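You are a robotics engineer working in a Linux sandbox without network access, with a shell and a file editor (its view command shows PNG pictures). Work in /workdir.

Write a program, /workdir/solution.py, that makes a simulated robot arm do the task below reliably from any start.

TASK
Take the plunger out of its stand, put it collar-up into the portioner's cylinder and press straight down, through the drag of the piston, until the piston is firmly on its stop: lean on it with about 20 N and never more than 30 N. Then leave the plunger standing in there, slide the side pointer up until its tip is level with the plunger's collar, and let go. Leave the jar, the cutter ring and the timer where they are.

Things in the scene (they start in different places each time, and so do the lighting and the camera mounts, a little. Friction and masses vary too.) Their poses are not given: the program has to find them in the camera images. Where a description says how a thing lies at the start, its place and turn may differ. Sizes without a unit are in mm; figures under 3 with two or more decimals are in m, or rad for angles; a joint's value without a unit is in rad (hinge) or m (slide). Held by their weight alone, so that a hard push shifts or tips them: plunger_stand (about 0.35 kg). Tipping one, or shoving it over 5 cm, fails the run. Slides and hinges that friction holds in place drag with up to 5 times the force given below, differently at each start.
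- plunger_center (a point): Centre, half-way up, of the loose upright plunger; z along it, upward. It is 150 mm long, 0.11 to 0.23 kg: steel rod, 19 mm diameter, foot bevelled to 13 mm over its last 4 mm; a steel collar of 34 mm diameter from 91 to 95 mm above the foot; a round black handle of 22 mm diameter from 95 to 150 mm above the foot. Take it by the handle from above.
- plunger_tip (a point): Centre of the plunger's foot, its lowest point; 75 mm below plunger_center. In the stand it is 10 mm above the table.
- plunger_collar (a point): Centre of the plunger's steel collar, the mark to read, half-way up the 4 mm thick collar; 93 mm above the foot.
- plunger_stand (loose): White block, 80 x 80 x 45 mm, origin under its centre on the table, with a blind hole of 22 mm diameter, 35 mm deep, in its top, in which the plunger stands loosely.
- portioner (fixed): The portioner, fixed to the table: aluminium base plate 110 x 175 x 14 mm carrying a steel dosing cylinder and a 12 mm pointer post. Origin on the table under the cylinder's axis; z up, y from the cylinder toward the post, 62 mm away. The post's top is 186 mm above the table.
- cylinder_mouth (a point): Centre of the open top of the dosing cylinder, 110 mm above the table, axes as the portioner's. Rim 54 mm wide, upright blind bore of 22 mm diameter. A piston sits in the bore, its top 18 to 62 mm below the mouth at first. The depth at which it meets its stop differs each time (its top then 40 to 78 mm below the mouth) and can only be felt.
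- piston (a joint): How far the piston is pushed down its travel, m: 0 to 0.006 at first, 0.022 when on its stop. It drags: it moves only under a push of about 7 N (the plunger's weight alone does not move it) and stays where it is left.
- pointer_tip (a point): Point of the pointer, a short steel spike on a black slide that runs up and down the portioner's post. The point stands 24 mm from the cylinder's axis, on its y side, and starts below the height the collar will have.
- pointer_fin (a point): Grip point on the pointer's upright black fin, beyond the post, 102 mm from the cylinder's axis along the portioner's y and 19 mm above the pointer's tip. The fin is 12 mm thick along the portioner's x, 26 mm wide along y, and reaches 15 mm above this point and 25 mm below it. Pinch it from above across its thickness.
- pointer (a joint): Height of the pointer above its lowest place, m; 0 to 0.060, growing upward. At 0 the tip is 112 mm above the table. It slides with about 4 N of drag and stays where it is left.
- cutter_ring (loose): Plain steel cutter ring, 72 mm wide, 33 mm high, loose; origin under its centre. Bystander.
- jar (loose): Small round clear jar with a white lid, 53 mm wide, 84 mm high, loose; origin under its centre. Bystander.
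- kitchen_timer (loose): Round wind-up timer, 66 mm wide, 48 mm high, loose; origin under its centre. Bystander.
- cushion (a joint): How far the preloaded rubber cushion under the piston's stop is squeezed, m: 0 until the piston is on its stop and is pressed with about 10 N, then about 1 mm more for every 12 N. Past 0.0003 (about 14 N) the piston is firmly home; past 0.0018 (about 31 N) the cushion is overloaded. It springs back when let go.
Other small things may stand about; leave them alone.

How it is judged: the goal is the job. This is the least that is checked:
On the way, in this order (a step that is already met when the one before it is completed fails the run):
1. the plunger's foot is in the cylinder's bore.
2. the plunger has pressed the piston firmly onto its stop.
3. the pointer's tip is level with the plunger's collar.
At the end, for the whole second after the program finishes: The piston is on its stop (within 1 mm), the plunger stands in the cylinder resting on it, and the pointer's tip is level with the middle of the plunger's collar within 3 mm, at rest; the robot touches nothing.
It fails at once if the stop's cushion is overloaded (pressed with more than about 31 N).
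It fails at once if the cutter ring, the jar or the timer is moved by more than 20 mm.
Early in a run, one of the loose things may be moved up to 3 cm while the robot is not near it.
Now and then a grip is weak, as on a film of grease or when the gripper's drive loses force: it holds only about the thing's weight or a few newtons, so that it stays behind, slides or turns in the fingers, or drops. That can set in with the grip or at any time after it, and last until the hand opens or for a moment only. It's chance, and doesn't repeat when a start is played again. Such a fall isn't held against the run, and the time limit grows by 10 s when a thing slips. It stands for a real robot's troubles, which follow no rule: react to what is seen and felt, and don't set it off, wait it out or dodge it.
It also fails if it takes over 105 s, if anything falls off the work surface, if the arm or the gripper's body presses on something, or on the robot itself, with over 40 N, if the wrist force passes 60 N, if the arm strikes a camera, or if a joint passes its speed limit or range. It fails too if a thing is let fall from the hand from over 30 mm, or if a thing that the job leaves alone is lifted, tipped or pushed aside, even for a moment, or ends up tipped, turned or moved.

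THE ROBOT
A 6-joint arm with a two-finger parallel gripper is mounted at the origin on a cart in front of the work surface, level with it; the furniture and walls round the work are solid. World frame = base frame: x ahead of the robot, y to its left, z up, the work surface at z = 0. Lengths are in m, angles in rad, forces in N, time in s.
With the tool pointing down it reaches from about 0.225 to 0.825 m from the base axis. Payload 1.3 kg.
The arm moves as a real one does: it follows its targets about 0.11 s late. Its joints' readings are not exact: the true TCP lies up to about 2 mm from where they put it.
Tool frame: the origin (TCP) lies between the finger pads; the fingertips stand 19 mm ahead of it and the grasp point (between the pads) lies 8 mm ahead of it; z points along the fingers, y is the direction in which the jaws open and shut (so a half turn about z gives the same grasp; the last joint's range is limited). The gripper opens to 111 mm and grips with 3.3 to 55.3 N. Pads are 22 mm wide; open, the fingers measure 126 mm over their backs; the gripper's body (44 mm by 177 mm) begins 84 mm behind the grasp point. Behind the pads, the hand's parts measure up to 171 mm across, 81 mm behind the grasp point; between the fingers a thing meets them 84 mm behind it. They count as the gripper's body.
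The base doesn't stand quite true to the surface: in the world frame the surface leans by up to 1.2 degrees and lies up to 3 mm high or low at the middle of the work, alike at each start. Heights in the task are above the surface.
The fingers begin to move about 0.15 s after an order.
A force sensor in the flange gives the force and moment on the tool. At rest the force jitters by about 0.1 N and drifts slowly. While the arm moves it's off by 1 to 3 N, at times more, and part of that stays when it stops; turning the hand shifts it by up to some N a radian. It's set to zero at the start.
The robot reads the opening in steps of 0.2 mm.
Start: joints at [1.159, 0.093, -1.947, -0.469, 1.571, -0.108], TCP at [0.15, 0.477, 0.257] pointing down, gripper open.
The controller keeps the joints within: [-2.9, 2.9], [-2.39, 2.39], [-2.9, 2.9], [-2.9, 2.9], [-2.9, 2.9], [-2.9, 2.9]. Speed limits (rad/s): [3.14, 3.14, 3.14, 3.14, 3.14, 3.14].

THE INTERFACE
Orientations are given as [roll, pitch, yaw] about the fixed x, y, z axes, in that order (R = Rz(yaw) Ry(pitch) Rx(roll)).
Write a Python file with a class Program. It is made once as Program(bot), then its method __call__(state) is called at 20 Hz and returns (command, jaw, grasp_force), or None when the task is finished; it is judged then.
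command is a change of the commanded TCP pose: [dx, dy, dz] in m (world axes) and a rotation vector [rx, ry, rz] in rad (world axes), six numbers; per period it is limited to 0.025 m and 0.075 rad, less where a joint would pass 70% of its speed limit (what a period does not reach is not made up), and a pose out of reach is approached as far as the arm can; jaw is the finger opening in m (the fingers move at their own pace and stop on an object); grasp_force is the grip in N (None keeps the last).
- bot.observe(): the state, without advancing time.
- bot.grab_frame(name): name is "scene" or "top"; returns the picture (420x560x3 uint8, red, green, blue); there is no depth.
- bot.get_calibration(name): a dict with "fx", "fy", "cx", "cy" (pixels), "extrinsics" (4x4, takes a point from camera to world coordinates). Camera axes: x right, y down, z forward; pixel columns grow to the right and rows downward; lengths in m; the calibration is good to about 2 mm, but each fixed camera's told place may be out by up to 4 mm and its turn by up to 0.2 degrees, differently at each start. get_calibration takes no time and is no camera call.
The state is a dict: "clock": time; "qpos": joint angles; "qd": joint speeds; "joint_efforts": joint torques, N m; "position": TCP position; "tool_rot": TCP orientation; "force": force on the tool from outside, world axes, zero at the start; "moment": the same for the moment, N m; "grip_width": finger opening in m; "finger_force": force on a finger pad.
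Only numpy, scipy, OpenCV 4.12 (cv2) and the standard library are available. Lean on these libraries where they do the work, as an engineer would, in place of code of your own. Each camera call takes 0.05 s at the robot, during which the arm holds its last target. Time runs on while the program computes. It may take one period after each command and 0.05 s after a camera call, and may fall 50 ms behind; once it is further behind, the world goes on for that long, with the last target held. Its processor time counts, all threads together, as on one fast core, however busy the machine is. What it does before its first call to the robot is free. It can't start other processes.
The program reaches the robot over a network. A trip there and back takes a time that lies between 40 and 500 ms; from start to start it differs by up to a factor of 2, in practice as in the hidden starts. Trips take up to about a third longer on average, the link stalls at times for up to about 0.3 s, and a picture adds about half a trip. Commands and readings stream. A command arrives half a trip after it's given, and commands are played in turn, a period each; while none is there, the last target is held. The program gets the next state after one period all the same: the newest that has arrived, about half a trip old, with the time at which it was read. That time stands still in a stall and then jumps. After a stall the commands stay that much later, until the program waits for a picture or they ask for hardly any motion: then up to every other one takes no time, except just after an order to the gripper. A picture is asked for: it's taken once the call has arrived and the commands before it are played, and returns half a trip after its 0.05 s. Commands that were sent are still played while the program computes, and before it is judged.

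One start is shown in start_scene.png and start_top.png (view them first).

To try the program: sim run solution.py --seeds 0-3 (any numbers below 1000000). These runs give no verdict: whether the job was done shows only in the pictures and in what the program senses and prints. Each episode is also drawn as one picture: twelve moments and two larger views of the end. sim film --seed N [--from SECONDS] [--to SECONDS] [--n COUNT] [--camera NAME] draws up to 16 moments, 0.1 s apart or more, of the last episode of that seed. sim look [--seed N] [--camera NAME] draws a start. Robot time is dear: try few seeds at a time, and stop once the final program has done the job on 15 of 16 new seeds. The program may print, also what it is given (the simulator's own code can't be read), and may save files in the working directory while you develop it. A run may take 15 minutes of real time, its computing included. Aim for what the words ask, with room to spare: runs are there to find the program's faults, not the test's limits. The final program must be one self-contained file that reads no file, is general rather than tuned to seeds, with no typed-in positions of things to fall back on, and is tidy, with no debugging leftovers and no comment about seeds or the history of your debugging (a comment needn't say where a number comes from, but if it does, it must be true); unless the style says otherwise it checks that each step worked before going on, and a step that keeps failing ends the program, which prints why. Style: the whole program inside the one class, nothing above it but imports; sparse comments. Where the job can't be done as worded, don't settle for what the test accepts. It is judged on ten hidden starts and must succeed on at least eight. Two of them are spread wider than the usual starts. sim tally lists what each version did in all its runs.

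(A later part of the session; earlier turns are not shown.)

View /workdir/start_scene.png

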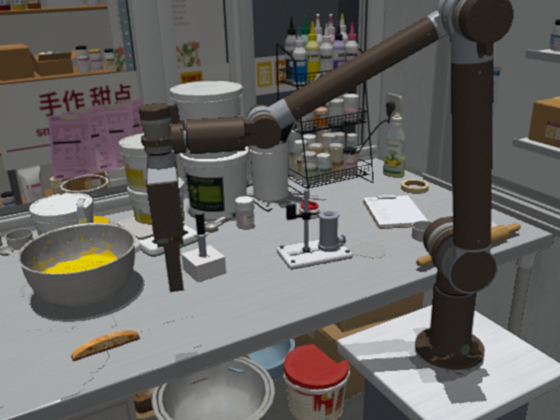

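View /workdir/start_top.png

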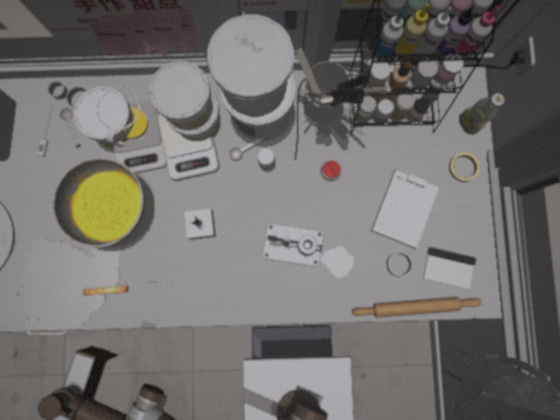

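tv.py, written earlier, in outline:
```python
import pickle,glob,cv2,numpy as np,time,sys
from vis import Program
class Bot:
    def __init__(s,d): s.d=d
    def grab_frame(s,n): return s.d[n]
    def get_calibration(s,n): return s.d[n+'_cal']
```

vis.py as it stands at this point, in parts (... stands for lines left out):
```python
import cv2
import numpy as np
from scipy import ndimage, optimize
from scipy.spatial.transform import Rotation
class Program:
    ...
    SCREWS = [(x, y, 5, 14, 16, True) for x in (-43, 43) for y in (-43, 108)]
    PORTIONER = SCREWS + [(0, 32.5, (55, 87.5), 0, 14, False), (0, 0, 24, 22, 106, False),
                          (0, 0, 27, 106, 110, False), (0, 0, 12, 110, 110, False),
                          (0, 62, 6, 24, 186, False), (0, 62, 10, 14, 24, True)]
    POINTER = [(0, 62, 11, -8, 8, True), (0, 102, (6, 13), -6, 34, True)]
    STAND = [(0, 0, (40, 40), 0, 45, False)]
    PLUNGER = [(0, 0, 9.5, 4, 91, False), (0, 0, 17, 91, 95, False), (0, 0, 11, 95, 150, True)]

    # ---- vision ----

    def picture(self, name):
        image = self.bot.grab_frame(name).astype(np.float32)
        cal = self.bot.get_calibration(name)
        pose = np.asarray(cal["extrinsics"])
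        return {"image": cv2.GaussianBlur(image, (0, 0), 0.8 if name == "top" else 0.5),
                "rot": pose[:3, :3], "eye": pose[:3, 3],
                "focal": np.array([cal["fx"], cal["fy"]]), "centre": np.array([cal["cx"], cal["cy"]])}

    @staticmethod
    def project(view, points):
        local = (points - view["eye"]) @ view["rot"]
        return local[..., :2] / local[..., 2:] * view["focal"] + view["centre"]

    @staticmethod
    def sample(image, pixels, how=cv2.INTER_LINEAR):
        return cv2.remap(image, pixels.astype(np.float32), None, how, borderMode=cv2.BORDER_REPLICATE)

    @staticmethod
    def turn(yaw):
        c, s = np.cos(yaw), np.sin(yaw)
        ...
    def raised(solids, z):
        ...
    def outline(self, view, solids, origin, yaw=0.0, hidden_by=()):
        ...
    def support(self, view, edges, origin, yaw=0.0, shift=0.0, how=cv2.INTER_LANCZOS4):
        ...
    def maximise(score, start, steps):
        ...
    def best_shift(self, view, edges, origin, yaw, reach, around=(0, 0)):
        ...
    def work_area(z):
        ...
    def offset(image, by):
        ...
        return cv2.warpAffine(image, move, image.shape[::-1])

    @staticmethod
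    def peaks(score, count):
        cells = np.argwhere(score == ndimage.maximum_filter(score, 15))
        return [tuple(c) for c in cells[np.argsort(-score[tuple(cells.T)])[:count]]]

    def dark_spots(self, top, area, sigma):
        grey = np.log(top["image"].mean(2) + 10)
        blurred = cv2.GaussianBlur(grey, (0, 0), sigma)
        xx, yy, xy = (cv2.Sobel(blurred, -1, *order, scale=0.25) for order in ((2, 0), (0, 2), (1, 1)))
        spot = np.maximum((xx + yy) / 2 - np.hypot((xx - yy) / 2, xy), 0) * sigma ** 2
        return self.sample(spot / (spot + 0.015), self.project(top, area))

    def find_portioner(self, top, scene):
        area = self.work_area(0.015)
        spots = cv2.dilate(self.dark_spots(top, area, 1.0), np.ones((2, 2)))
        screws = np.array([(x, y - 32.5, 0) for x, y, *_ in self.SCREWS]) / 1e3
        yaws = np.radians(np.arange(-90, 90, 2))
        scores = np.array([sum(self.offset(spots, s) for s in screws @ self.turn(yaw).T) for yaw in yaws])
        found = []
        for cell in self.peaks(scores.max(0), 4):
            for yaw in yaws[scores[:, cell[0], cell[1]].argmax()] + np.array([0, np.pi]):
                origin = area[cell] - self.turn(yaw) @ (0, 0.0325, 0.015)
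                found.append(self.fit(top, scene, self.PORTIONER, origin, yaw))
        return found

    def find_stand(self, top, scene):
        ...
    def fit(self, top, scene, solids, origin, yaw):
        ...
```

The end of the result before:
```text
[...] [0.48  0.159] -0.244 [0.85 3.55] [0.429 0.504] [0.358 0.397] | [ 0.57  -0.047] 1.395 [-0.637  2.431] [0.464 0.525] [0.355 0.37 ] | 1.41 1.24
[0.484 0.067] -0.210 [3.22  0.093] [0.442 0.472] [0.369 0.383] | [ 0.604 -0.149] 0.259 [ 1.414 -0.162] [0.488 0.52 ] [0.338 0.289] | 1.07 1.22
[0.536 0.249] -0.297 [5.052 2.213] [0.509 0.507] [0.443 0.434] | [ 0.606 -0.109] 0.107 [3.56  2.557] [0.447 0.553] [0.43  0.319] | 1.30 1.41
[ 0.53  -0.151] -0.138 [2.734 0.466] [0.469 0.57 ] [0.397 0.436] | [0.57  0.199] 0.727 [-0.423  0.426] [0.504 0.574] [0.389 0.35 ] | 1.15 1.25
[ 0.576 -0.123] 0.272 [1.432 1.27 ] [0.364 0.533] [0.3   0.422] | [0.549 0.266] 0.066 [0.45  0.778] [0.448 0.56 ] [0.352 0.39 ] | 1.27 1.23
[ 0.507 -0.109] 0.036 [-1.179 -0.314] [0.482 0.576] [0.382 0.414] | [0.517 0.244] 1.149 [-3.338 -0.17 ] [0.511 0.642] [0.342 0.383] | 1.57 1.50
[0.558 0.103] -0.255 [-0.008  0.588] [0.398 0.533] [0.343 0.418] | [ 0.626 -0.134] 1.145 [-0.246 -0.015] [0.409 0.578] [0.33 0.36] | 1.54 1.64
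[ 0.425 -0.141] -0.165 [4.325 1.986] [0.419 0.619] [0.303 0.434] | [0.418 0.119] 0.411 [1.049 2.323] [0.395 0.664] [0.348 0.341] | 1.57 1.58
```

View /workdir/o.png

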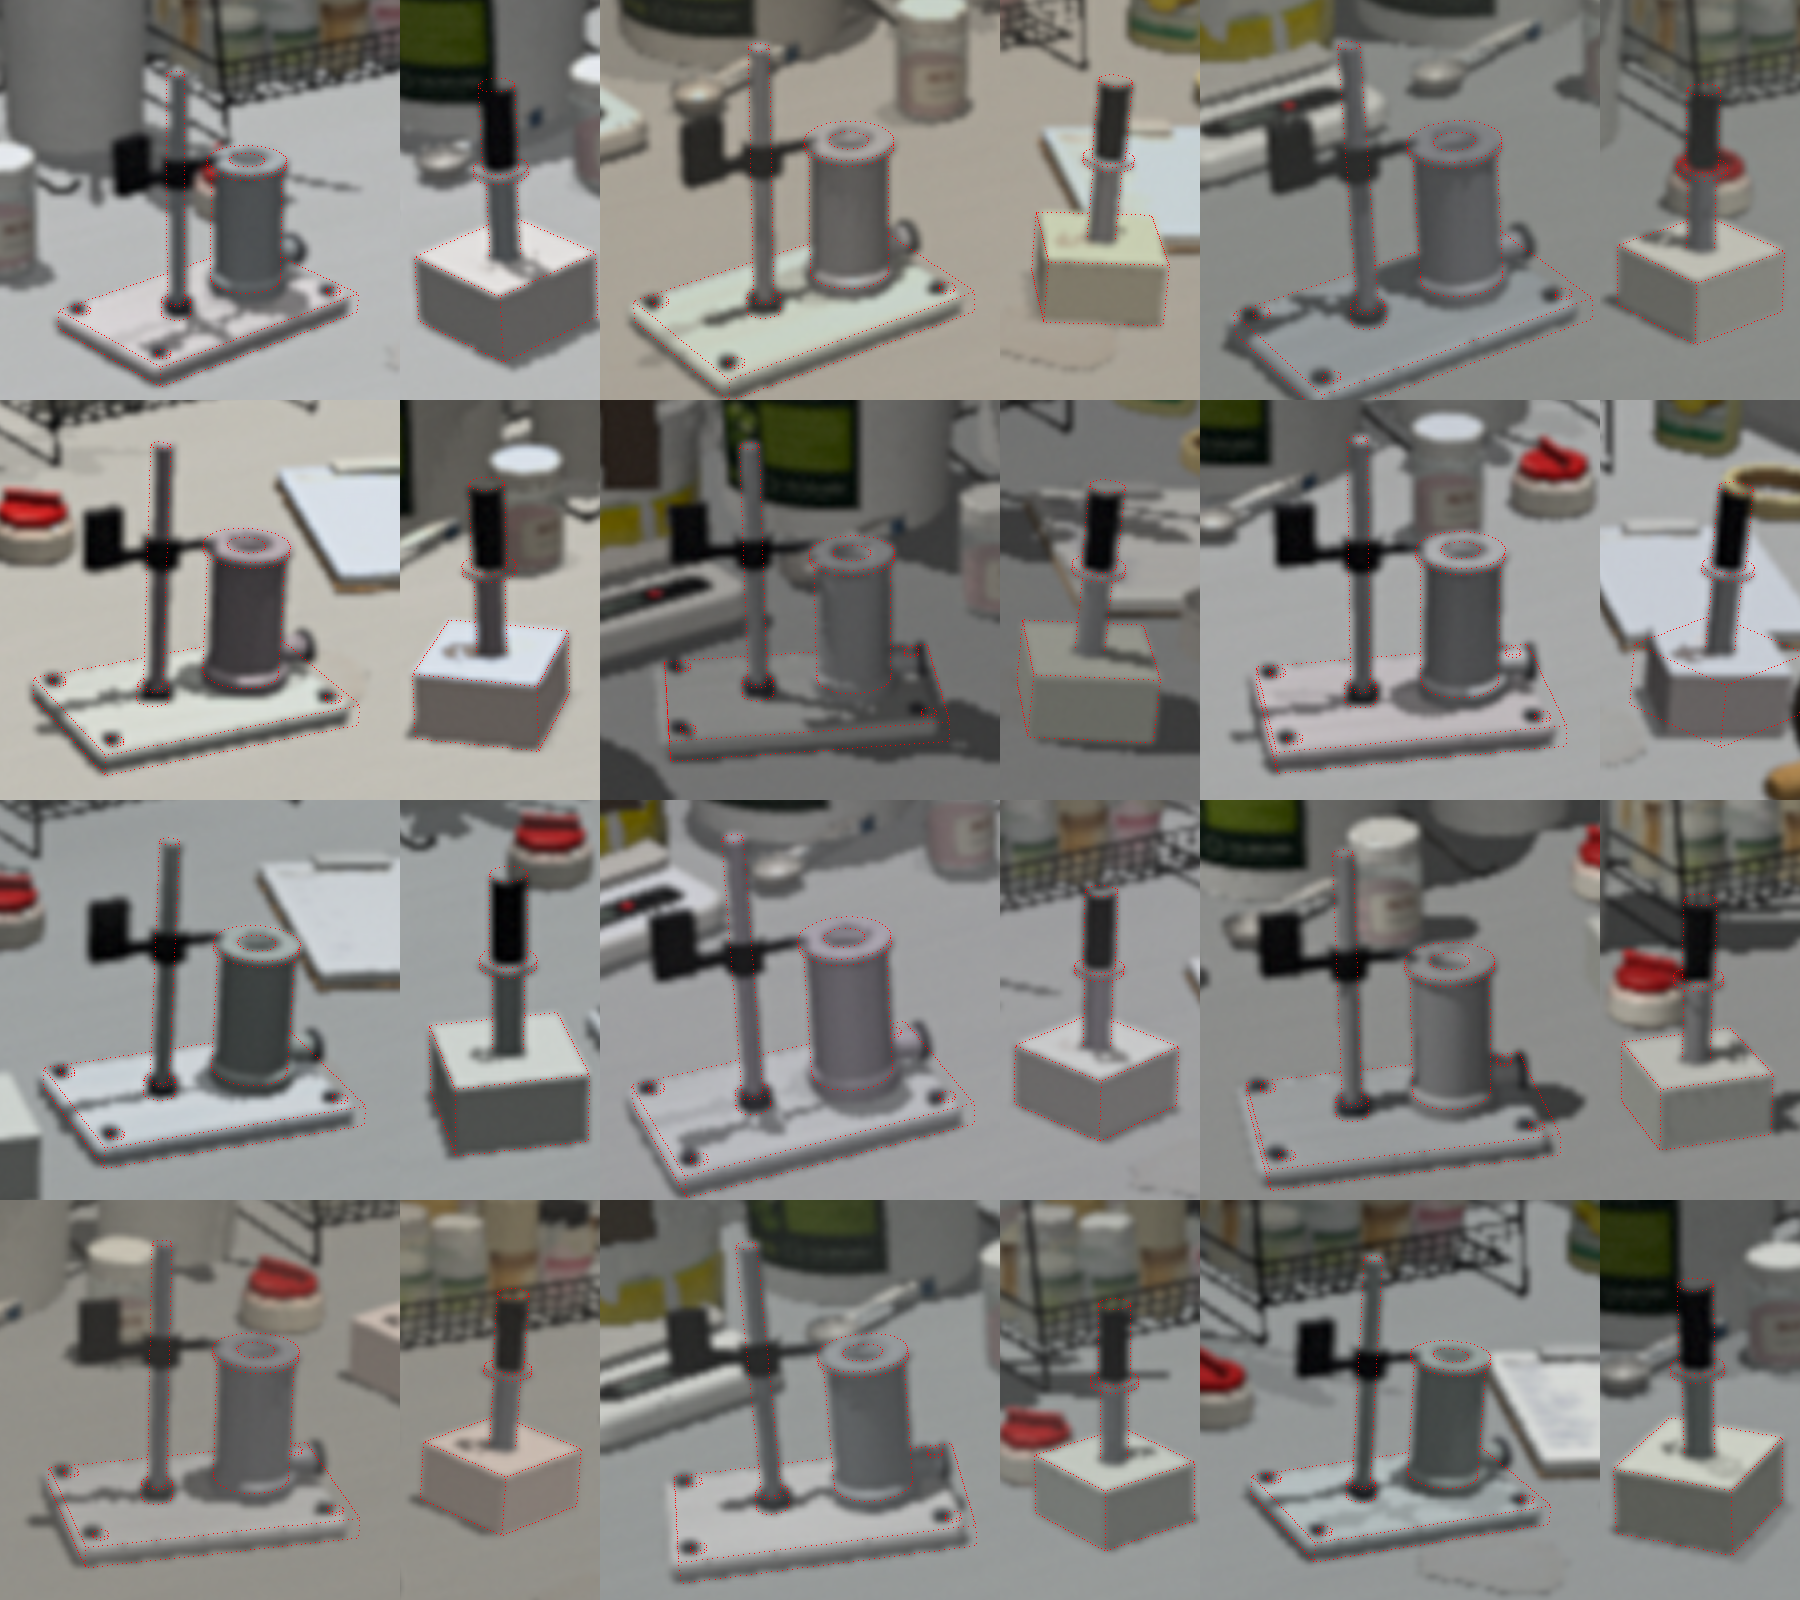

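```bash
cd /workdir; cat > shape.py <<'E'
from tv import *
R=pickle.load(open('R.pkl','rb'))
V=[]
for f,a,b in R:
    P=Program.__new__(Program); P.bot=Bot(pickle.load(open(f,'rb'))); V.append((P.picture('top'),P.picture('scene'),a))
par=dict(py=37.5,sx=43,sy=75.5,sr=5,sz=16,br=24,rz=106,bore=12,fr=10,fz=24,flr=29,flz=22,slr=11,sl0=-8,sl1=8,f0=-6,f1=34)
def sol(p):
    return [(x*p['sx'],p['py']+y*p['sy'],p['sr'],14,p['sz'],True) for x in(-1,1) for y in(-1,1)]+[(0,p['py'],(55,87.5),0,14,False),(0,0,p['br'],p['flz'],p['rz'],False),(0,0,27,p['rz'],110,False),(0,0,p['bore'],110,110,False),(0,62,6,p['fz'],186,False),(0,62,p['fr'],14,p['fz'],True),(0,0,p['flr'],14,p['flz'],False)]
def ptr(p): return [(0,62,p['slr'],p['sl0'],p['sl1'],True),(0,102,(6,13),p['f0'],p['f1'],True)]
def refit():
  for top,sc,a in V:
    S=sol(par); o,y=a['origin'],a['yaw']
    e1,e2=P.outline(top,S,o,y),P.outline(sc,S,o,y)
    a.update(P.fit(top,sc,S,o,y)); o,y=a['origin'],a['yaw']
    q,_=P.maximise(lambda p:P.support(top,e1,(p[0],p[1],0),p[2])+P.support(sc,e2,(p[0],p[1],0),p[2],p[3:]),np.r_[o[:2],y,a['shift']],[.001,.001,.01,.4,.4])
    a.update(origin=np.r_[q[:2],0],yaw=q[2],shift=q[3:]); o,y=a['origin'],a['yaw']
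    e=P.outline(sc,ptr(par),o+(0,0,.12),y); hs=np.arange(.105,.175,.0002)
    a['h']=hs[P.support(sc,e,o+np.outer(hs,(0,0,1)),y,a['shift']).argmax()]
for it in range(2):
  refit()
  for k in par:
    ds=np.array([-2,-1,-.5,0,.5,1,2])+(1e-3); out=[]
    for d in ds:
        p=dict(par);p[k]+=d; t=np.zeros(2)
        for top,sc,a in V:
            o,y=a['origin'],a['yaw']
            if k in('slr','sl0','sl1','f0','f1'):
                o=o+(0,0,a['h']); t[1]+=P.support(sc,P.outline(sc,ptr(p),o,y),o,y,a['shift'])[0]
            else:
                S=sol(p); t+=[P.support(top,P.outline(top,S,o,y),o,y)[0],P.support(sc,P.outline(sc,S,o,y),o,y,a['shift'])[0]]
        out.append(t)
    out=np.array(out); print(k,par[k],ds[out.argmax(0)],ds[out.sum(1).argmax()],out.sum(1)-out.sum(1).max())
    if k in('py','sx','sy','br','bore','flr'): par[k]+=round(ds[out.sum(1).argmax()],1)
print(par)
I=[]
for top,sc,a in V:
    print(a['origin'],a['yaw'],a['shift'],a['h'])
    I.append(draw(P,sc,[(sol(par),a['origin'],a['yaw'],a['shift']),(ptr(par),a['origin']+(0,0,a['h']),a['yaw'],a['shift'])],a['origin']+(0,.03,.08),50,8))
cv2.imwrite('o.png',np.vstack([np.hstack(I[i:i+2]) for i in (0,5)])[...,::-1])
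E
OMP_NUM_THREADS=1 python3 shape.py
```

View /workdir/o.png

```text
py 37.5 [0.501 2.001] 1.001 [-0.656 -0.307 -0.166 -0.057 -0.004  0.    -0.085]
sx 43 [-0.499 -0.499] -0.499 [-0.14  -0.019  0.    -0.003 -0.033 -0.089 -0.282]
sy 75.5 [-0.999 -0.999] -0.999 [-0.075  0.    -0.007 -0.035 -0.086 -0.174 -0.422]
sr 5 [0.501 0.501] 0.501 [-0.441 -0.136 -0.054 -0.008  0.    -0.027 -0.181]
sz 16 [-1.999  0.001] 0.001 [-0.395 -0.049 -0.015  0.    -0.003 -0.033 -0.143]
br 24 [0.001 0.001] 0.001 [-0.121 -0.037 -0.018  0.    -0.013 -0.033 -0.097]
rz 106 [-1.999  2.001] 1.001 [-0.113 -0.059 -0.034 -0.019 -0.008  0.    -0.02 ]
bore 12 [2.001 2.001] 2.001 [-0.077 -0.057 -0.045 -0.031 -0.019 -0.011  0.   ]
fr 10 [ 1.001 -1.999] -0.499 [-0.036 -0.001  0.    -0.003 -0.01  -0.023 -0.073]
fz 24 [-0.999  2.001] 2.001 [-0.019 -0.021 -0.021 -0.019 -0.014 -0.009  0.   ]
flr 29 [ 0.501 -1.999] -0.999 [-0.006  0.    -0.006 -0.019 -0.044 -0.08  -0.116]
flz 22 [-1.999  2.001] 2.001 [-0.103 -0.104 -0.066 -0.04  -0.019 -0.005  0.   ]
slr 11 [-1.999  0.001] 0.001 [-0.13  -0.018 -0.006  0.    -0.039 -0.078 -0.279]
sl0 -8 [-1.999 -1.999] -1.999 [ 0.    -0.017 -0.04  -0.076 -0.132 -0.181 -0.319]
sl1 8 [-1.999  0.501] 0.501 [-0.049 -0.031 -0.02  -0.003  0.    -0.002 -0.051]
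f0 -6 [-1.999  2.001] 2.001 [-0.477 -0.266 -0.183 -0.116 -0.067 -0.042  0.   ]
f1 34 [-1.999 -0.499] -0.499 [-0.106 -0.012  0.    -0.012 -0.054 -0.118 -0.269]
py 38.5 [0.001 1.001] 0.501 [-0.564 -0.236 -0.106 -0.02   0.    -0.018 -0.162]
sx 42.5 [0.001 0.001] 0.001 [-0.238 -0.064 -0.02   0.    -0.006 -0.035 -0.168]
sy 74.5 [0.001 0.501] 0.001 [-0.246 -0.072 -0.022  0.    -0.001 -0.035 -0.167]
sr 5 [0.001 0.501] 0.501 [-0.425 -0.121 -0.044 -0.003  0.    -0.026 -0.185]
sz 16 [-1.999  0.501] 0.001 [-0.416 -0.05  -0.016  0.    -0.001 -0.03  -0.135]
br 24.0 [2.001 0.001] 0.001 [-0.105 -0.029 -0.006  0.    -0.015 -0.039 -0.083]
rz 106 [-1.999  2.001] 1.001 [-0.114 -0.057 -0.032 -0.019 -0.008  0.    -0.018]
bore 14.0 [0.501 0.501] 0.501 [-0.06  -0.024 -0.011 -0.002  0.    -0.003 -0.031]
fr 10 [ 1.001 -1.999] -0.499 [-0.039 -0.003  0.    -0.004 -0.01  -0.024 -0.077]
fz 24 [-1.999  2.001] 2.001 [-0.019 -0.019 -0.018 -0.017 -0.012 -0.008  0.   ]
flr 28.0 [ 2.001 -1.999] -0.499 [-0.031 -0.004  0.    -0.001 -0.017 -0.037 -0.094]
flz 22 [-1.999  2.001] 2.001 [-0.141 -0.096 -0.058 -0.032 -0.012 -0.002  0.   ]
slr 11 [-1.999  0.001] 0.001 [-0.141 -0.023 -0.011  0.    -0.034 -0.07  -0.277]
sl0 -8 [-1.999 -1.999] -1.999 [ 0.    -0.019 -0.044 -0.082 -0.139 -0.19  -0.331]
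sl1 8 [-1.999  0.501] 0.501 [-0.056 -0.036 -0.023 -0.007  0.    -0.008 -0.053]
f0 -6 [-1.999  2.001] 2.001 [-0.473 -0.265 -0.182 -0.113 -0.066 -0.043  0.   ]
f1 34 [-1.999 -0.499] -0.499 [-0.107 -0.017  0.    -0.007 -0.052 -0.12  -0.267]
{'py': np.float64(39.0), 'sx': np.float64(42.5), 'sy': np.float64(74.5), 'sr': 5, 'sz': 16, 'br': np.float64(24.0), 'rz': 106, 'bore': np.float64(14.5), 'fr': 10, 'fz': 24, 'flr': np.float64(27.5), 'flz': 22, 'slr': 11, 'sl0': -8, 'sl1': 8, 'f0': -6, 'f1': 34}
[ 0.574 -0.047  0.   ] 0.1627645599124945 [1.506 2.125] 0.11760000000000036
[0.47  0.191 0.   ] 0.17430202860986652 [-0.341 -1.602] 0.11600000000000031
[0.476 0.283 0.   ] 0.15383431344602216 [ 0.395 -0.278] 0.11780000000000036
[ 0.426 -0.085  0.   ] -0.12309675518643337 [-1.409  0.304] 0.11660000000000033
[0.576 0.212 0.   ] -0.2734501527903408 [-0.474  1.197] 0.1156000000000003
[0.461 0.132 0.   ] -0.27263313865956246 [2.489 1.423] 0.11360000000000024
[ 0.419 -0.101  0.   ] -0.19121986246080197 [ 1.471 -0.339] 0.11820000000000037
[0.471 0.247 0.   ] -0.07166324385675553 [-2.199 -0.308] 0.11400000000000025
[0.478 0.158 0.   ] -0.24387575553100635 [0.4 3. ] 0.11720000000000035
[0.482 0.06  0.   ] -0.21500938884780954 [0.451 0.305] 0.11780000000000036
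[0.534 0.244 0.   ] -0.29365483571305157 [3.396 2.295] 0.11520000000000029
[ 0.529 -0.156  0.   ] -0.14043847807673773 [1.308 0.627] 0.11420000000000026
[ 0.578 -0.128  0.   ] 0.27243939290332875 [0.696 1.281] 0.11520000000000029
[ 0.508 -0.115  0.   ] 0.04016062601156109 [-2.109 -0.185] 0.1158000000000003
[0.556 0.098 0.   ] -0.24964946254979634 [-1.451  0.66 ] 0.11720000000000035
[ 0.423 -0.15   0.   ] -0.16458858768804746 [1.095 2.456] 0.11840000000000038
```

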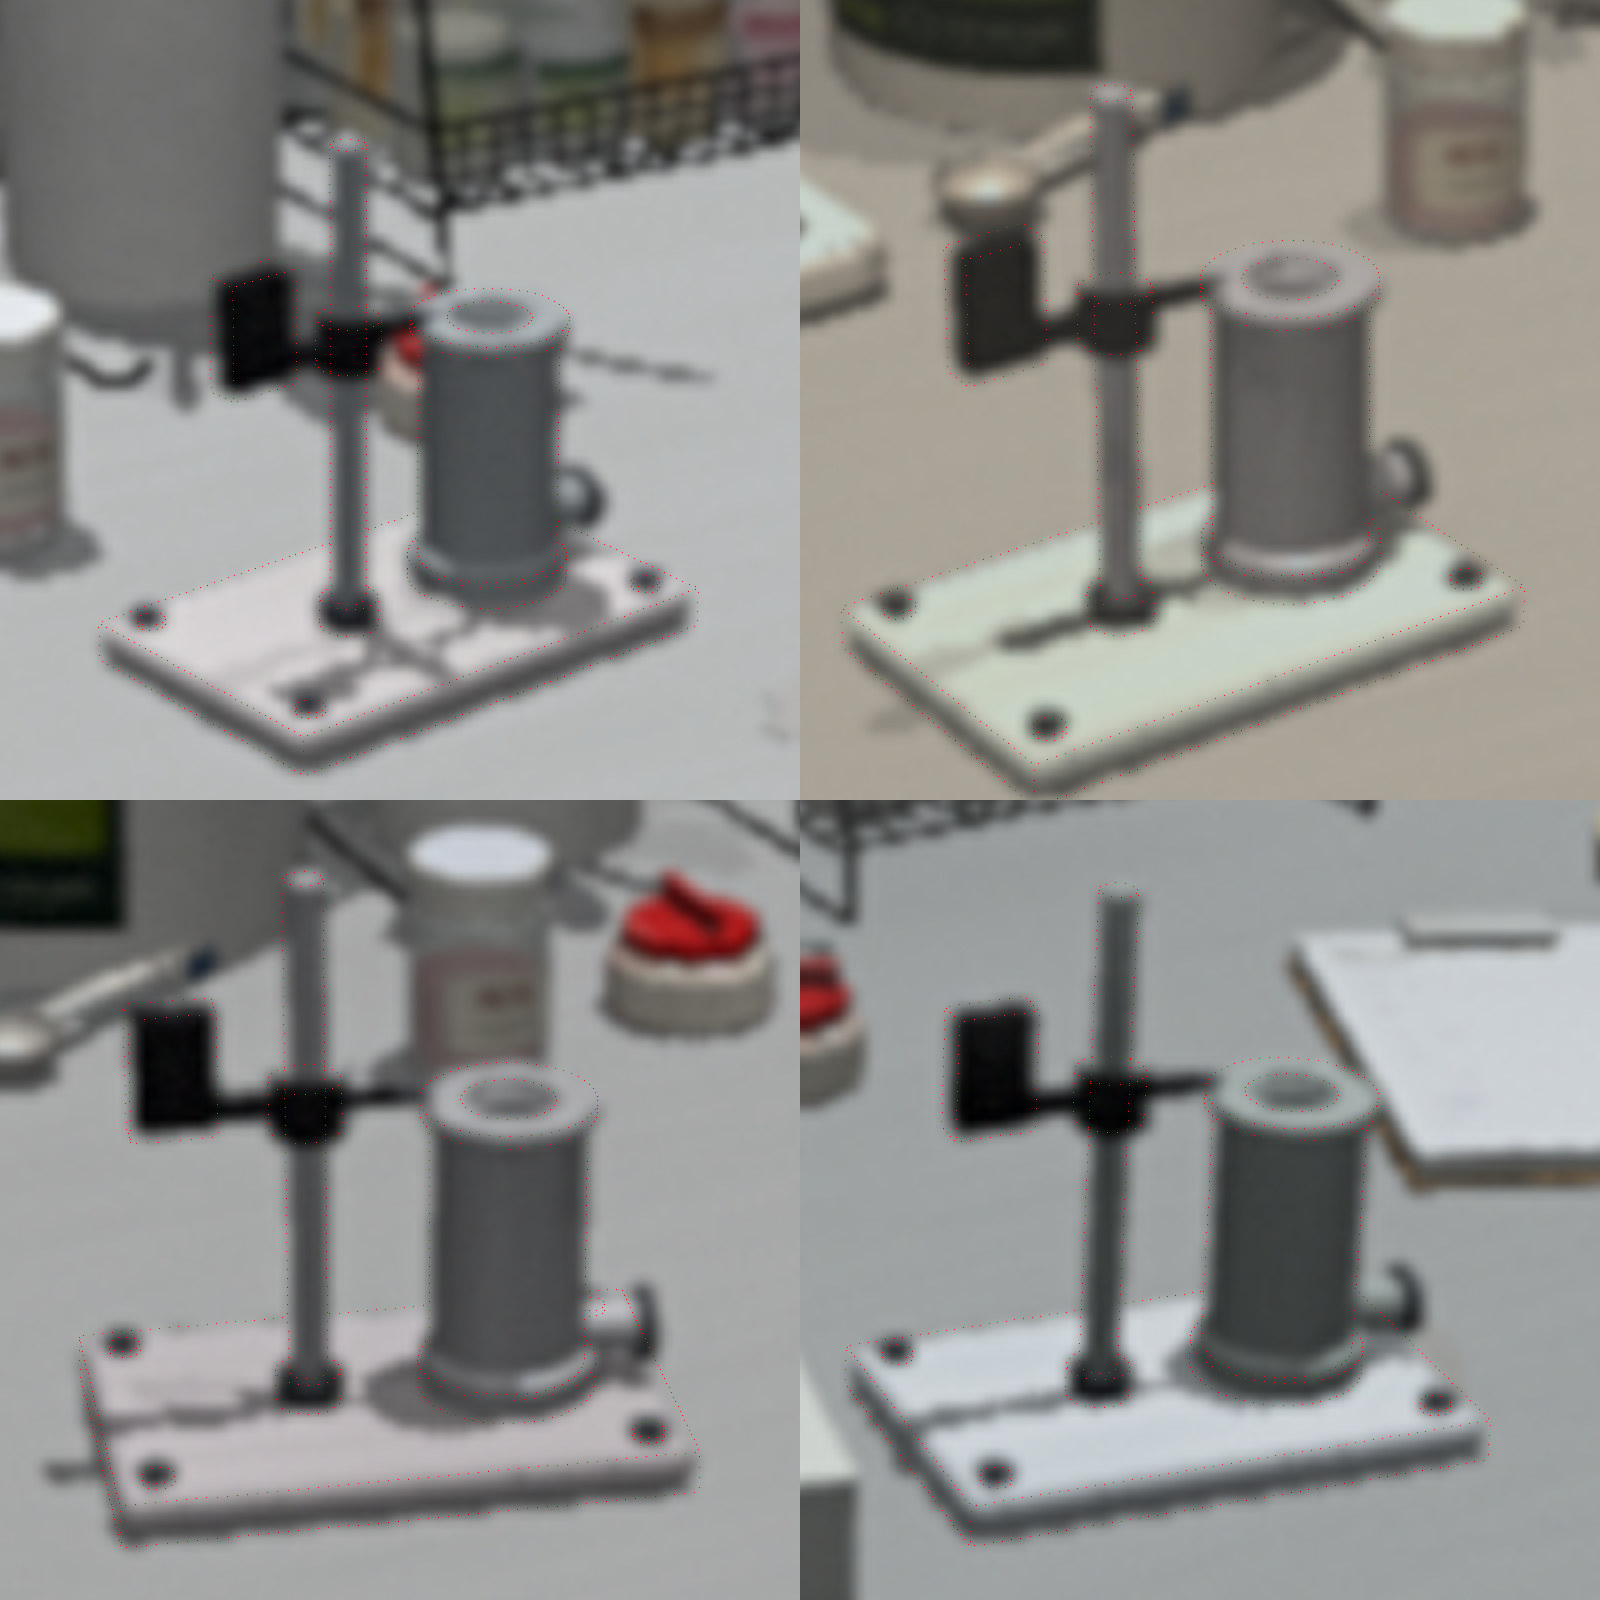

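```bash
cd /workdir; cat > solution.py <<'E'
import cv2
import numpy as np
from scipy import ndimage, optimize
from scipy.spatial.transform import Rotation


class Program:
    # Solids in mm: (x, y, radius or (half x, half y), z from, z to, darker than its surroundings).
    SCREWS = [(x, y, 5, 14, 16, True) for x in (-42.5, 42.5) for y in (-35, 114)]
    PORTIONER = SCREWS + [(0, 39.5, (54.5, 87), 0, 13, False), (0, 0, 27.5, 14, 24, False),
                          (0, 0, 24, 24, 107, False), (0, 0, 27, 107, 110, False), (0, 0, 14.5, 110, 110, False),
                          (0, 62, 6, 25, 186, False), (0, 62, 9.5, 14, 25, True)]
    POINTER = [(0, 62, 11, -9, 9, True), (0, 102, (6, 13), -4, 34, True)]
    STAND = [(0, 0, (40, 40), 0, 45, False)]
    PLUNGER = [(0, 0, 9.5, 3, 91, False), (0, 0, 17, 91, 95, False), (0, 0, 11, 95, 150, True)]

    PERIOD = 0.05
    UP = np.array([0.0, 0.0, 1.0])
    FINGERTIP = 0.019
    MOUTH = 0.110
    HOLD = 0.120            # TCP above the plunger's foot: the fingertips stand just over the collar
    TRAVEL_Z = 0.33
    LOOKOUT = np.array([0.25, 0.26, 0.39])
    PRESS = 20.0

    class Failure(Exception):
        pass

    def __init__(self, bot):
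        self.bot = bot
        self.state = None
        self.recent = []
        self.goal = self.sent = self.goal_rot = self.sent_rot = None
        self.jaw, self.grip = 0.05, 20.0
        self.lag = 0.6
        self.steps = self.job()

    def __call__(self, state):
        self.state = state
        if not self.recent or state["clock"] > self.recent[-1]["clock"]:
            self.recent = self.recent[-5:] + [state]
        if self.goal is None:
            self.adopt_pose()
        try:
            next(self.steps)
        except StopIteration:
            return None
        except self.Failure as why:
            print(f"Stopped at {state['clock']:.1f} s: {why}")
            return None
        command = np.r_[self.goal - self.sent, (self.goal_rot * self.sent_rot.inv()).as_rotvec()]
        self.sent, self.sent_rot = self.goal.copy(), self.goal_rot
        return command, self.jaw, self.grip

    def note(self, text):
        print(f"{self.state['clock']:5.1f} s  {text}")

    # ---- the job ----

    def job(self):
        yield from self.move(self.LOOKOUT, self.facing_camera(self.LOOKOUT + (0.25, -0.2, 0)), speed=0.4)
        self.adopt_pose()
        self.portioner = self.find_portioner(self.picture("top"), self.picture("scene"))
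        self.yaw = self.facing_camera(self.portioner["origin"])
        yield from self.take_plunger()
        yield from self.insert()
        yield from self.press()
        yield from self.set_pointer()
        self.note("done")

    def facing_camera(self, point):
        """Hand yaw at which the scene camera looks between the fingers."""
        sight = point - np.asarray(self.bot.get_calibration("scene")["extrinsics"])[:3, 3]
        return np.arctan2(sight[1], sight[0])

    def take_plunger(self):
        for attempt in range(5):
            top, scene = self.picture("top"), self.picture("scene")
            stand = self.find_stand(top, scene)
            self.bias = 0.5 * self.sideways(scene, stand["origin"], stand["shift"])
            spot = stand["origin"] + self.bias
            self.note(f"stand {stand}")
            yield
            yield from self.move(spot + 0.23 * self.UP, self.yaw, settle=False)
            yield from self.settle()
            scene = self.picture("scene")
            solids = self.STAND + self.raised(self.PLUNGER, 0.01)
            shift, score = self.best_shift(scene, self.outline(scene, solids, stand["origin"], stand["yaw"]),
                                           stand["origin"], stand["yaw"], 6, stand["shift"])
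            self.note(f"recheck {shift} {score}")
            if np.linalg.norm(shift - stand["shift"]) > 0.7 or score < 0.7 * stand["score"][1]:
                yield from self.move(self.LOOKOUT)
                continue
            yield from self.move(spot + (0.01 + self.HOLD) * self.UP, speed=0.15)
            self.free = self.force()
            yield from self.close(6)
            self.note(f"light {self.state['grip_width']} {self.force() - self.free}")
            yield from self.close(40)
            self.note(f"firm {self.state['grip_width']} {self.force() - self.free}")
            self.foot = spot + 0.01 * self.UP - self.state["position"]
            yield from self.move(self.goal + 0.02 * self.UP, speed=0.08)
            self.note(f"lifted {self.state['grip_width']} {self.force() - self.free}")
            self.note(f"{self.see_held(self.picture('scene'), stand['shift'] * (0.5, 1))}")
            yield from self.move(np.r_[self.goal[:2], self.TRAVEL_Z], speed=0.2, settle=False)
            return
        raise self.Failure("could not take the plunger")

    def insert(self):
        mouth = self.portioner["origin"] + self.bias + self.MOUTH * self.UP
        yield from self.move(np.r_[mouth[:2] - self.foot[:2], self.TRAVEL_Z])
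        scene = self.picture("scene")
        shift = self.portioner["shift"] + self.project(scene, mouth - self.bias) - self.project(scene, mouth)
        for height in (0.008, 0.008):
            error, tilt, score = self.see_held(scene, shift)
            self.note(f"held {error} {tilt} {score}")
            self.foot = self.foot + error * (1, 1, abs(error[2]) > 0.003)
            yield from self.move(mouth + height * self.UP - self.foot, speed=0.15)
            scene = self.picture("scene")
        self.free = self.force()
        level = mouth[2] - self.foot[2]
        blocked = yield from self.descend(level - 0.009, 0.006, 0.003, 8.0)
        self.note(f"mouth {blocked} {self.state['position'][2] - level} {self.force() - self.free}")
        if blocked:
            raise self.Failure("rim")
        self.level = level

    def press(self):
        yield from self.descend(self.level - 0.075, 0.012, 0.006, 4.0)
        start = self.state["position"][2]
        self.note(f"piston {start - self.level} {self.force() - self.free}")
        yield from self.descend(start - 0.010, 0.007, 0.005, 18.0)
        self.note(f"drag {self.state['position'][2] - self.level} {self.force() - self.free}")
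        since = None
        while since is None or self.state["clock"] - since < 0.8:
            push = self.force(2) - self.free
            if push[2] > self.PRESS - 2:
                since = since or self.state["clock"]
            else:
                since = None
            if self.state["position"][2] - self.goal[2] < 0.002 + push[2] / 5000:
                self.goal[2] -= np.clip(0.00022 * (self.PRESS - push[2]), -0.002, 0.003) * self.PERIOD
            self.give_way(push)
            yield
        self.note(f"pressed {self.state['position'][2] - self.level} {self.force() - self.free}")
        yield from self.move(self.state["position"] + 0.0005 * self.UP, speed=0.01)
        self.note(f"eased {self.state['position'][2] - self.level} {self.force() - self.free}")
        self.foot_at = self.state["position"] + self.foot
        yield from self.open(0.036)

    def set_pointer(self):
        axis = self.foot_at * (1, 1, 0)
        top = self.foot_at[2] + 0.15
        yield from self.move(np.r_[self.goal[:2], top + self.FINGERTIP + 0.008], speed=0.15)
        yield from self.close(20)
        top = yield from self.touch(top)
        self.note(f"top {top} expected {self.foot_at[2] + .15}")
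        fin = axis + self.turn(self.portioner["yaw"]) @ (0, 0.102, 0)
        clear = max(top, 0.19) + self.FINGERTIP + 0.015
        yield from self.move(np.r_[self.goal[:2], clear], speed=0.15, settle=False)
        yield from self.move(fin + clear * self.UP)
        tip, collar = self.see_levels(self.picture("scene"))
        self.note(f"seen tip {tip} collar {collar} ; touched collar {top - .057}")
        expected = tip + 0.034 + (top - 0.057 - collar)
        yield from self.move(fin + (expected + self.FINGERTIP + 0.006) * self.UP, speed=0.15)
        fin_top = yield from self.touch(expected)
        self.note(f"fin tip {fin_top - .034} expected {expected - .034}")
        rise = (top - 0.057) - (fin_top - 0.034)
        self.jaw = 0.034
        yield from self.move(self.goal + 0.012 * self.UP, speed=0.1, settle=False)
        azimuth = np.arctan2(fin[1], fin[0]) - 1.0
        yaw = azimuth + (self.portioner["yaw"] - azimuth) % np.pi - np.pi / 2
        yield from self.move(fin + clear * self.UP, speed=0.15, settle=False)
        yield from self.move(fin + clear * self.UP, yaw)
        self.note(f"seen {self.see_levels(self.picture('scene'))} rise {rise}")
        yield from self.move(fin + (fin_top - 0.007) * self.UP, speed=0.15)
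        self.free = self.force()
        across = self.goal_rot.apply((0, 1, 0))
        for _ in range(3):
            yield from self.close(5)
            gap = self.state["grip_width"] - 0.012
            push = (self.force() - self.free) @ across
            self.note(f"pinch {gap} {push}")
            if gap < 0.001:
                break
            yield from self.move(self.goal + across * np.sign(push) * gap / 2)
        yield from self.close(45)
        target = self.state["position"][2] + rise
        for _ in range(4):
            left = target - self.state["position"][2]
            self.note(f"slide {left} {self.force() - self.free}")
            if abs(left) < 0.0004:
                break
            yield from self.move(self.goal + left * self.UP, speed=0.03)
        yield from self.open(0.034)
        yield from self.move(np.r_[self.goal[:2], max(clear, top + 0.035)], speed=0.15)
        self.note(f"seen {self.see_levels(self.picture('scene'))}")

    # ---- motion and touch ----

    def adopt_pose(self):
        self.goal, self.sent = np.array(self.state["position"]), np.array(self.state["position"])
        self.goal_rot = self.sent_rot = Rotation.from_euler("xyz", self.state["tool_rot"])

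    def force(self, count=4):
        return np.mean([s["force"] for s in self.recent[-count:]], 0)

    def wait(self, seconds):
        end = self.state["clock"] + seconds
        for _ in range(int(seconds / self.PERIOD)):
            yield
        while self.state["clock"] < end:
            yield

    def settle(self):
        yield from self.wait(self.lag)
        for _ in range(30):
            if np.ptp([s["position"] for s in self.recent[-3:]], axis=0).max() < 0.0003:
                return
            yield

    def move(self, target, yaw=None, speed=0.3, settle=True):
        start, start_rot = self.goal.copy(), self.goal_rot
        end_rot = start_rot if yaw is None else Rotation.from_euler("xyz", (np.pi, 0, yaw))
        swing = (end_rot * start_rot.inv()).as_rotvec()
        distance = np.linalg.norm(target - start)
        seconds = max(1.5 * distance / speed, 1.5 * np.linalg.norm(swing) / 1.3, np.sqrt(6 * distance / 1.5))
        for u in np.linspace(0, 1, int(seconds / self.PERIOD) + 3)[1:]:
            share = u * u * (3 - 2 * u)
            self.goal = start + share * (target - start)
            self.goal_rot = Rotation.from_rotvec(share * swing) * start_rot
            yield
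        if settle:
            yield from self.settle()

    def await_fingers(self):
        yield from self.wait(self.lag + 0.15)
        for _ in range(40):
            if np.ptp([s["grip_width"] for s in self.recent[-4:]]) < 0.0003:
                return
            yield

    def close(self, grip):
        self.jaw, self.grip = 0.0, grip
        yield from self.await_fingers()

    def open(self, width):
        self.jaw = width
        yield from self.await_fingers()

    def give_way(self, push):
        side = np.linalg.norm(push[:2])
        if side > 1.5:
            self.goal[:2] += push[:2] / side * min(0.00015 * (side - 1.5), 0.0015) * self.PERIOD

    def descend(self, height, speed, lead, limit):
        """Go down to a height, never more than `lead` ahead of the arm; True if a force stops it first."""
        while self.state["position"][2] > height + 0.001:
            push = self.force(2) - self.free
            if push[2] > limit:
                return True
            floor = max(self.state["position"][2] - lead, height - 0.002)
            self.goal[2] = min(self.goal[2], max(self.goal[2] - speed * self.PERIOD, floor))
            self.give_way(push)
            yield
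        return False

    def touch(self, expected):
        """Height of the surface under the shut fingertips."""
        self.free = self.force()
        if not (yield from self.descend(expected + self.FINGERTIP - 0.008, 0.004, 0.0022, 2.0)):
            raise self.Failure("touched nothing")
        yield from self.settle()
        self.note(f"touch {self.force() - self.free}")
        return self.state["position"][2] - self.FINGERTIP

    # ---- finding things ----

    def find_portioner(self, top, scene):
        area = self.work_area(0.015)
        spots = cv2.dilate(self.dark_spots(top, area, 1.0), np.ones((2, 2)))
        screws = np.array([(x, y - 39.5, 0) for x, y, *_ in self.SCREWS]) / 1e3
        yaws = np.radians(np.arange(-90, 90, 2))
        scores = np.array([sum(self.offset(spots, s) for s in screws @ self.turn(yaw).T) for yaw in yaws])
        guesses = [(area[cell] - self.turn(yaw) @ (0, 0.0395, 0.015), yaw) for cell in self.peaks(scores.max(0), 3)
                   for yaw in yaws[scores[:, cell[0], cell[1]].argmax()] + np.array([0, np.pi])]
        return self.best_fit(top, scene, self.PORTIONER, guesses)

    def find_stand(self, top, scene):
        area = self.work_area(0.045)
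        yaws = np.radians(np.arange(0, 90, 7.5))
        scores = self.squares(top, area, yaws) + [cv2.dilate(s, np.ones((7, 7))) for s in self.squares(scene, area, yaws)]
        handle = cv2.dilate(self.dark_spots(top, self.work_area(0.13), 2.0), np.ones((3, 3)))
        guesses = [(area[cell] * (1, 1, 0), yaws[scores[:, cell[0], cell[1]].argmax()])
                   for cell in self.peaks(scores.max(0) + handle, 5)]
        return self.best_fit(top, scene, self.STAND + self.raised(self.PLUNGER, 0.01), guesses)

    def see_held(self, scene, shift):
        """How far the held plunger's foot is, across the view and in height, from where it is thought to be."""
        foot = self.state["position"] + self.foot
        right = self.turn(self.facing_camera(foot)) @ (0, -1, 0)
        edges = self.outline(scene, self.PLUNGER, foot)
        edges = {key: value[edges["points"][:, 2] < 0.0995] for key, value in edges.items()}
        trials = np.array([a * right + b * self.UP for a in np.arange(-0.012, 0.0121, 0.0015)
                           for b in np.arange(-0.045, 0.0121, 0.0015)])
        start = trials[self.support(scene, edges, foot + trials, 0, shift, cv2.INTER_LINEAR).argmax()]

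        def score(p):
            leaning = dict(edges, points=edges["points"] + np.outer(edges["points"][:, 2], right * p[2]))
            return self.support(scene, leaning, foot + p[0] * right + p[1] * self.UP, 0, shift)

        p, quality = self.maximise(score, np.array([start @ right, start[2], 0]), [0.001, 0.001, 0.01])
        return p[0] * right + p[1] * self.UP, p[2], quality

    def see_levels(self, scene):
        """Heights of the pointer's tip and of the collar of the plunger in the bore."""
        origin, yaw, shift = (self.portioner[key] for key in ("origin", "yaw", "shift"))
        found = []
        for solids, low, high in ((self.POINTER, 0.108, 0.176), (self.raised(self.PLUNGER, -0.093), 0.118, 0.192)):
            edges = self.outline(scene, solids, origin + 0.14 * self.UP, yaw)
            if solids is not self.POINTER:
                edges = {key: value[edges["points"][:, 2] > -0.006] for key, value in edges.items()}
            heights = np.arange(low, high, 0.0002)
            scores = self.support(scene, edges, origin + np.outer(heights, self.UP), yaw, shift)
            found.append(heights[scores.argmax()])
        return found

    def sideways(self, view, point, shift):
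        """The level move across the view that shifts a point's picture as far sideways as `shift`."""
        right = self.turn(self.facing_camera(point)) @ (0, -0.001, 0)
        return right * shift[0] / (self.project(view, point + right) - self.project(view, point))[0]

    def best_fit(self, top, scene, solids, guesses):
        """Pose as the top camera sees it, and the shift in pixels that makes the scene camera agree."""
        trials = []
        for origin, yaw in guesses:
            above, aside = self.outline(top, solids, origin, yaw), self.outline(scene, solids, origin, yaw)
            nudge, score = self.best_shift(top, above, origin, yaw, 2.25)
            shift, more = self.best_shift(scene, aside, origin, yaw, 7.5)
            trials.append((score + more, origin, yaw, nudge, shift, above, aside))
        _, origin, yaw, nudge, shift, above, aside = max(trials, key=lambda trial: trial[0])
        seen = self.project(top, origin) + nudge
        ray = top["rot"] @ np.r_[(seen - top["centre"]) / top["focal"], 1]
        better = top["eye"] - ray * top["eye"][2] / ray[2]
        shift = shift + self.project(scene, origin) - self.project(scene, better)

        def scores(p):
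            at = (p[0], p[1], 0)
            return np.r_[self.support(top, above, at, p[2]), self.support(scene, aside, at, p[2], p[3:])]

        p, _ = self.maximise(scores, np.r_[better[:2], yaw, shift], [0.001, 0.001, 0.02, 0.4, 0.4])
        return {"origin": np.r_[p[:2], 0], "yaw": p[2], "shift": p[3:], "score": scores(p),
                "all": sorted(round(t[0], 2) for t in trials)[::-1][:2]}

    def squares(self, view, area, yaws):
        """For each yaw, a map of how well the top of the stand fits."""
        flat = self.sample(view["image"], self.project(view, area))
        gx, gy = (cv2.Sobel(flat, -1, *order, scale=0.2) for order in ((1, 0), (0, 1)))
        xx, xy, yy = (cv2.transform(g, np.ones((1, 3)) / 3) for g in (gx * gx, gx * gy, gy * gy))
        scores = []
        for yaw in yaws:
            sides = []
            for angle in (yaw, yaw + np.pi / 2):
                c, s = float(np.cos(angle)), float(np.sin(angle))
                edge = np.sqrt(np.abs(c * c * xx + 2 * c * s * xy + s * s * yy))
                line = np.zeros((35, 35), np.float32)
                cv2.line(line, *((round(17 - k * s), round(17 + k * c)) for k in (-16, 16)), 1.0)
                edge = cv2.filter2D(edge / (edge + 5), -1, line / line.sum())
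                sides += [self.offset(edge, (k * c, k * s)) for k in (-0.04, 0.04)]
            scores.append(np.mean(sides, 0) + np.min(sides, 0))
        return np.array(scores)

@@VIS@@
E
python3 - <<'E'
v=open('vis.py').read()
def cut(a,b): return v[v.index(a):v.index(b)]
dark=cut('    def dark_spots','    def find_portioner')
area=cut('    @staticmethod\n    def work_area','    def dark_spots')
core=cut('    # ---- vision ----','    @staticmethod\n    def work_area').replace('# ---- vision ----','# ---- pictures and edge models ----')
core=core.replace('''        image = self.bot.grab_frame(name).astype(np.float32)
''','''        image = self.bot.grab_frame(name).astype(np.float32)
''')
s=open('solution.py').read().replace('@@VIS@@',(dark+area+core).rstrip())
s=s.replace('self.lag = 0.6','self.lag = 0.45')
open('solution.py','w').write(s)
E
cat > tv2.py <<'E'
import pickle,glob,cv2,numpy as np,time,sys
from solution import Program
from tv import Bot,draw
for f in sorted(glob.glob('d/p*.pkl')):
    d=pickle.load(open(f,'rb')); P=Program(Bot(d))
    top,sc=P.picture('top'),P.picture('scene')
    t=time.process_time(); a=P.find_portioner(top,sc); t1=time.process_time()
    b=P.find_stand(top,sc); t2=time.process_time()
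    for r in (a,b): print(r['origin'][:2],'%.3f'%r['yaw'],r['shift'],r['score'],np.array(r['all']),end=' | ')
    print(a['shift']-b['shift'],'%.2f %.2f'%(t1-t,t2-t1))
E
OMP_NUM_THREADS=1 python3 tv2.py
cat > dev.py <<'E'
import sys,pickle,numpy as np
sys.path.insert(0,'/workdir')
exec(open('/workdir/solution.py').read().replace('class Program','class Base'))
np.set_printoptions(precision=4,suppress=True,linewidth=200,legacy='1.25')
class Spy:
    def __init__(s,b,o): s.b=b;s.o=o
    def grab_frame(s,n):
        im=s.b.grab_frame(n); s.o.pics.append((n,im,s.b.observe())); return im
    def __getattr__(s,k): return getattr(s.b,k)
class Program(Base):
    def __init__(s,bot):
        s.pics=[];s.log=[];s.notes=[]; super().__init__(Spy(bot,s))
    def note(s,t): s.notes.append((s.state['clock'],t)); super().note(t)
    def save(s):
        cal={c:s.bot.get_calibration(c) for c in('top','scene')}
        k='%d'%(abs(cal['top']['extrinsics'][0,3])*1e6)
        pickle.dump(dict(cal=cal,pics=s.pics,log=s.log,notes=s.notes),open('/workdir/r/%s.pkl'%k,'wb')); print('saved',k)
    def __call__(s,st):
        try: r=super().__call__(st)
        except Exception:
            import traceback; print(traceback.format_exc()); r=None
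        s.log.append((st,s.goal.copy(),s.jaw,s.grip))
        if r is None or (st['clock']>102 and not hasattr(s,'sv')): s.sv=1; s.save()
        return r
E
mkdir -p r
```

```text
[ 0.574 -0.047] 0.160 [1.45  2.149] [0.467 0.669] [1.13 0.89] | [0.546 0.215] 0.381 [-3.276  0.649] [0.424 0.578] [1.   0.75] | [4.727 1.5  ] 2.55 1.88
[0.47 0.19] 0.172 [-0.672 -1.466] [0.461 0.654] [1.11 0.84] | [ 0.466 -0.192] 0.995 [ 1.147 -2.056] [0.484 0.625] [1.09 0.69] | [-1.818  0.59 ] 2.35 2.27
[0.476 0.282] 0.151 [ 0.154 -0.117] [0.457 0.545] [0.99 0.75] | [ 0.581 -0.038] 0.202 [-0.104  0.614] [0.499 0.498] [0.97 0.65] | [ 0.259 -0.731] 1.74 1.85
[ 0.421 -0.085] -0.131 [-2.337 -0.35 ] [0.426 0.712] [1.14 0.84] | [0.546 0.167] 0.841 [-4.076 -0.185] [0.435 0.627] [1.04 0.69] | [ 1.738 -0.165] 1.79 1.80
[0.576 0.211] -0.272 [-0.69   1.283] [0.439 0.469] [0.91 0.71] | [ 0.399 -0.155] 1.050 [-1.524  0.288] [0.472 0.513] [0.99 0.73] | [0.834 0.995] 1.52 2.15
[0.457 0.132] -0.276 [1.84  0.818] [0.375 0.659] [1.03 0.81] | [ 0.421 -0.227] 0.247 [5.128 0.973] [0.324 0.523] [0.85 0.62] | [-3.289 -0.155] 2.11 1.81
[ 0.419 -0.102] -0.194 [ 1.345 -0.206] [0.456 0.7  ] [1.14 0.83] | [0.424 0.112] 1.270 [ 1.992 -0.585] [0.429 0.654] [1.07 0.69] | [-0.647  0.378] 1.47 2.04
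[0.471 0.246] -0.071 [-2.177 -0.283] [0.4   0.616] [1.02 0.78] | [ 0.551 -0.126] 0.210 [-1.348 -1.366] [0.368 0.584] [0.93 0.68] | [-0.829  1.083] 2.14 1.92
[0.478 0.157] -0.246 [0.133 3.107] [0.456 0.577] [1.03 0.77] | [ 0.567 -0.046] 1.399 [-1.107  1.845] [0.464 0.526] [0.95 0.72] | [1.241 1.262] 2.96 2.10
[0.482 0.06 ] -0.216 [0.322 0.297] [0.484 0.573] [1.05 0.82] | [ 0.604 -0.149] 0.246 [ 1.498 -0.084] [0.487 0.522] [1.01 0.62] | [-1.176  0.381] 2.39 2.04
[0.534 0.243] -0.295 [3.079 2.537] [0.546 0.601] [1.14 0.9 ] | [ 0.606 -0.112] 0.104 [2.62  2.812] [0.454 0.552] [1.01 0.74] | [ 0.459 -0.276] 2.83 2.05
[ 0.529 -0.157] -0.143 [1.101 0.618] [0.515 0.648] [1.16 0.92] | [0.57  0.199] 0.732 [-0.377  0.373] [0.504 0.575] [1.06 0.67] | [1.477 0.245] 1.79 1.92
[ 0.577 -0.128] 0.274 [0.543 1.286] [0.411 0.575] [0.98 0.8 ] | [0.549 0.266] 0.074 [0.521 0.757] [0.447 0.56 ] [0.98 0.74] | [0.021 0.529] 1.90 2.15
[ 0.508 -0.115] 0.043 [-2.273 -0.149] [0.513 0.658] [1.17 0.86] | [0.517 0.244] 1.154 [-3.325 -0.141] [0.511 0.641] [1.15 0.72] | [ 1.052 -0.008] 2.15 1.89
[0.556 0.097] -0.246 [-1.648  0.654] [0.427 0.632] [1.06 0.83] | [ 0.622 -0.132] 1.146 [-0.476 -0.709] [0.425 0.574] [0.99 0.69] | [-1.173  1.363] 1.50 2.23
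[ 0.423 -0.151] -0.166 [0.973 2.517] [0.458 0.704] [1.16 0.84] | [0.418 0.119] 0.411 [1.108 2.379] [0.395 0.663] [1.05 0.65] | [-0.134  0.139] 2.68 1.81
```

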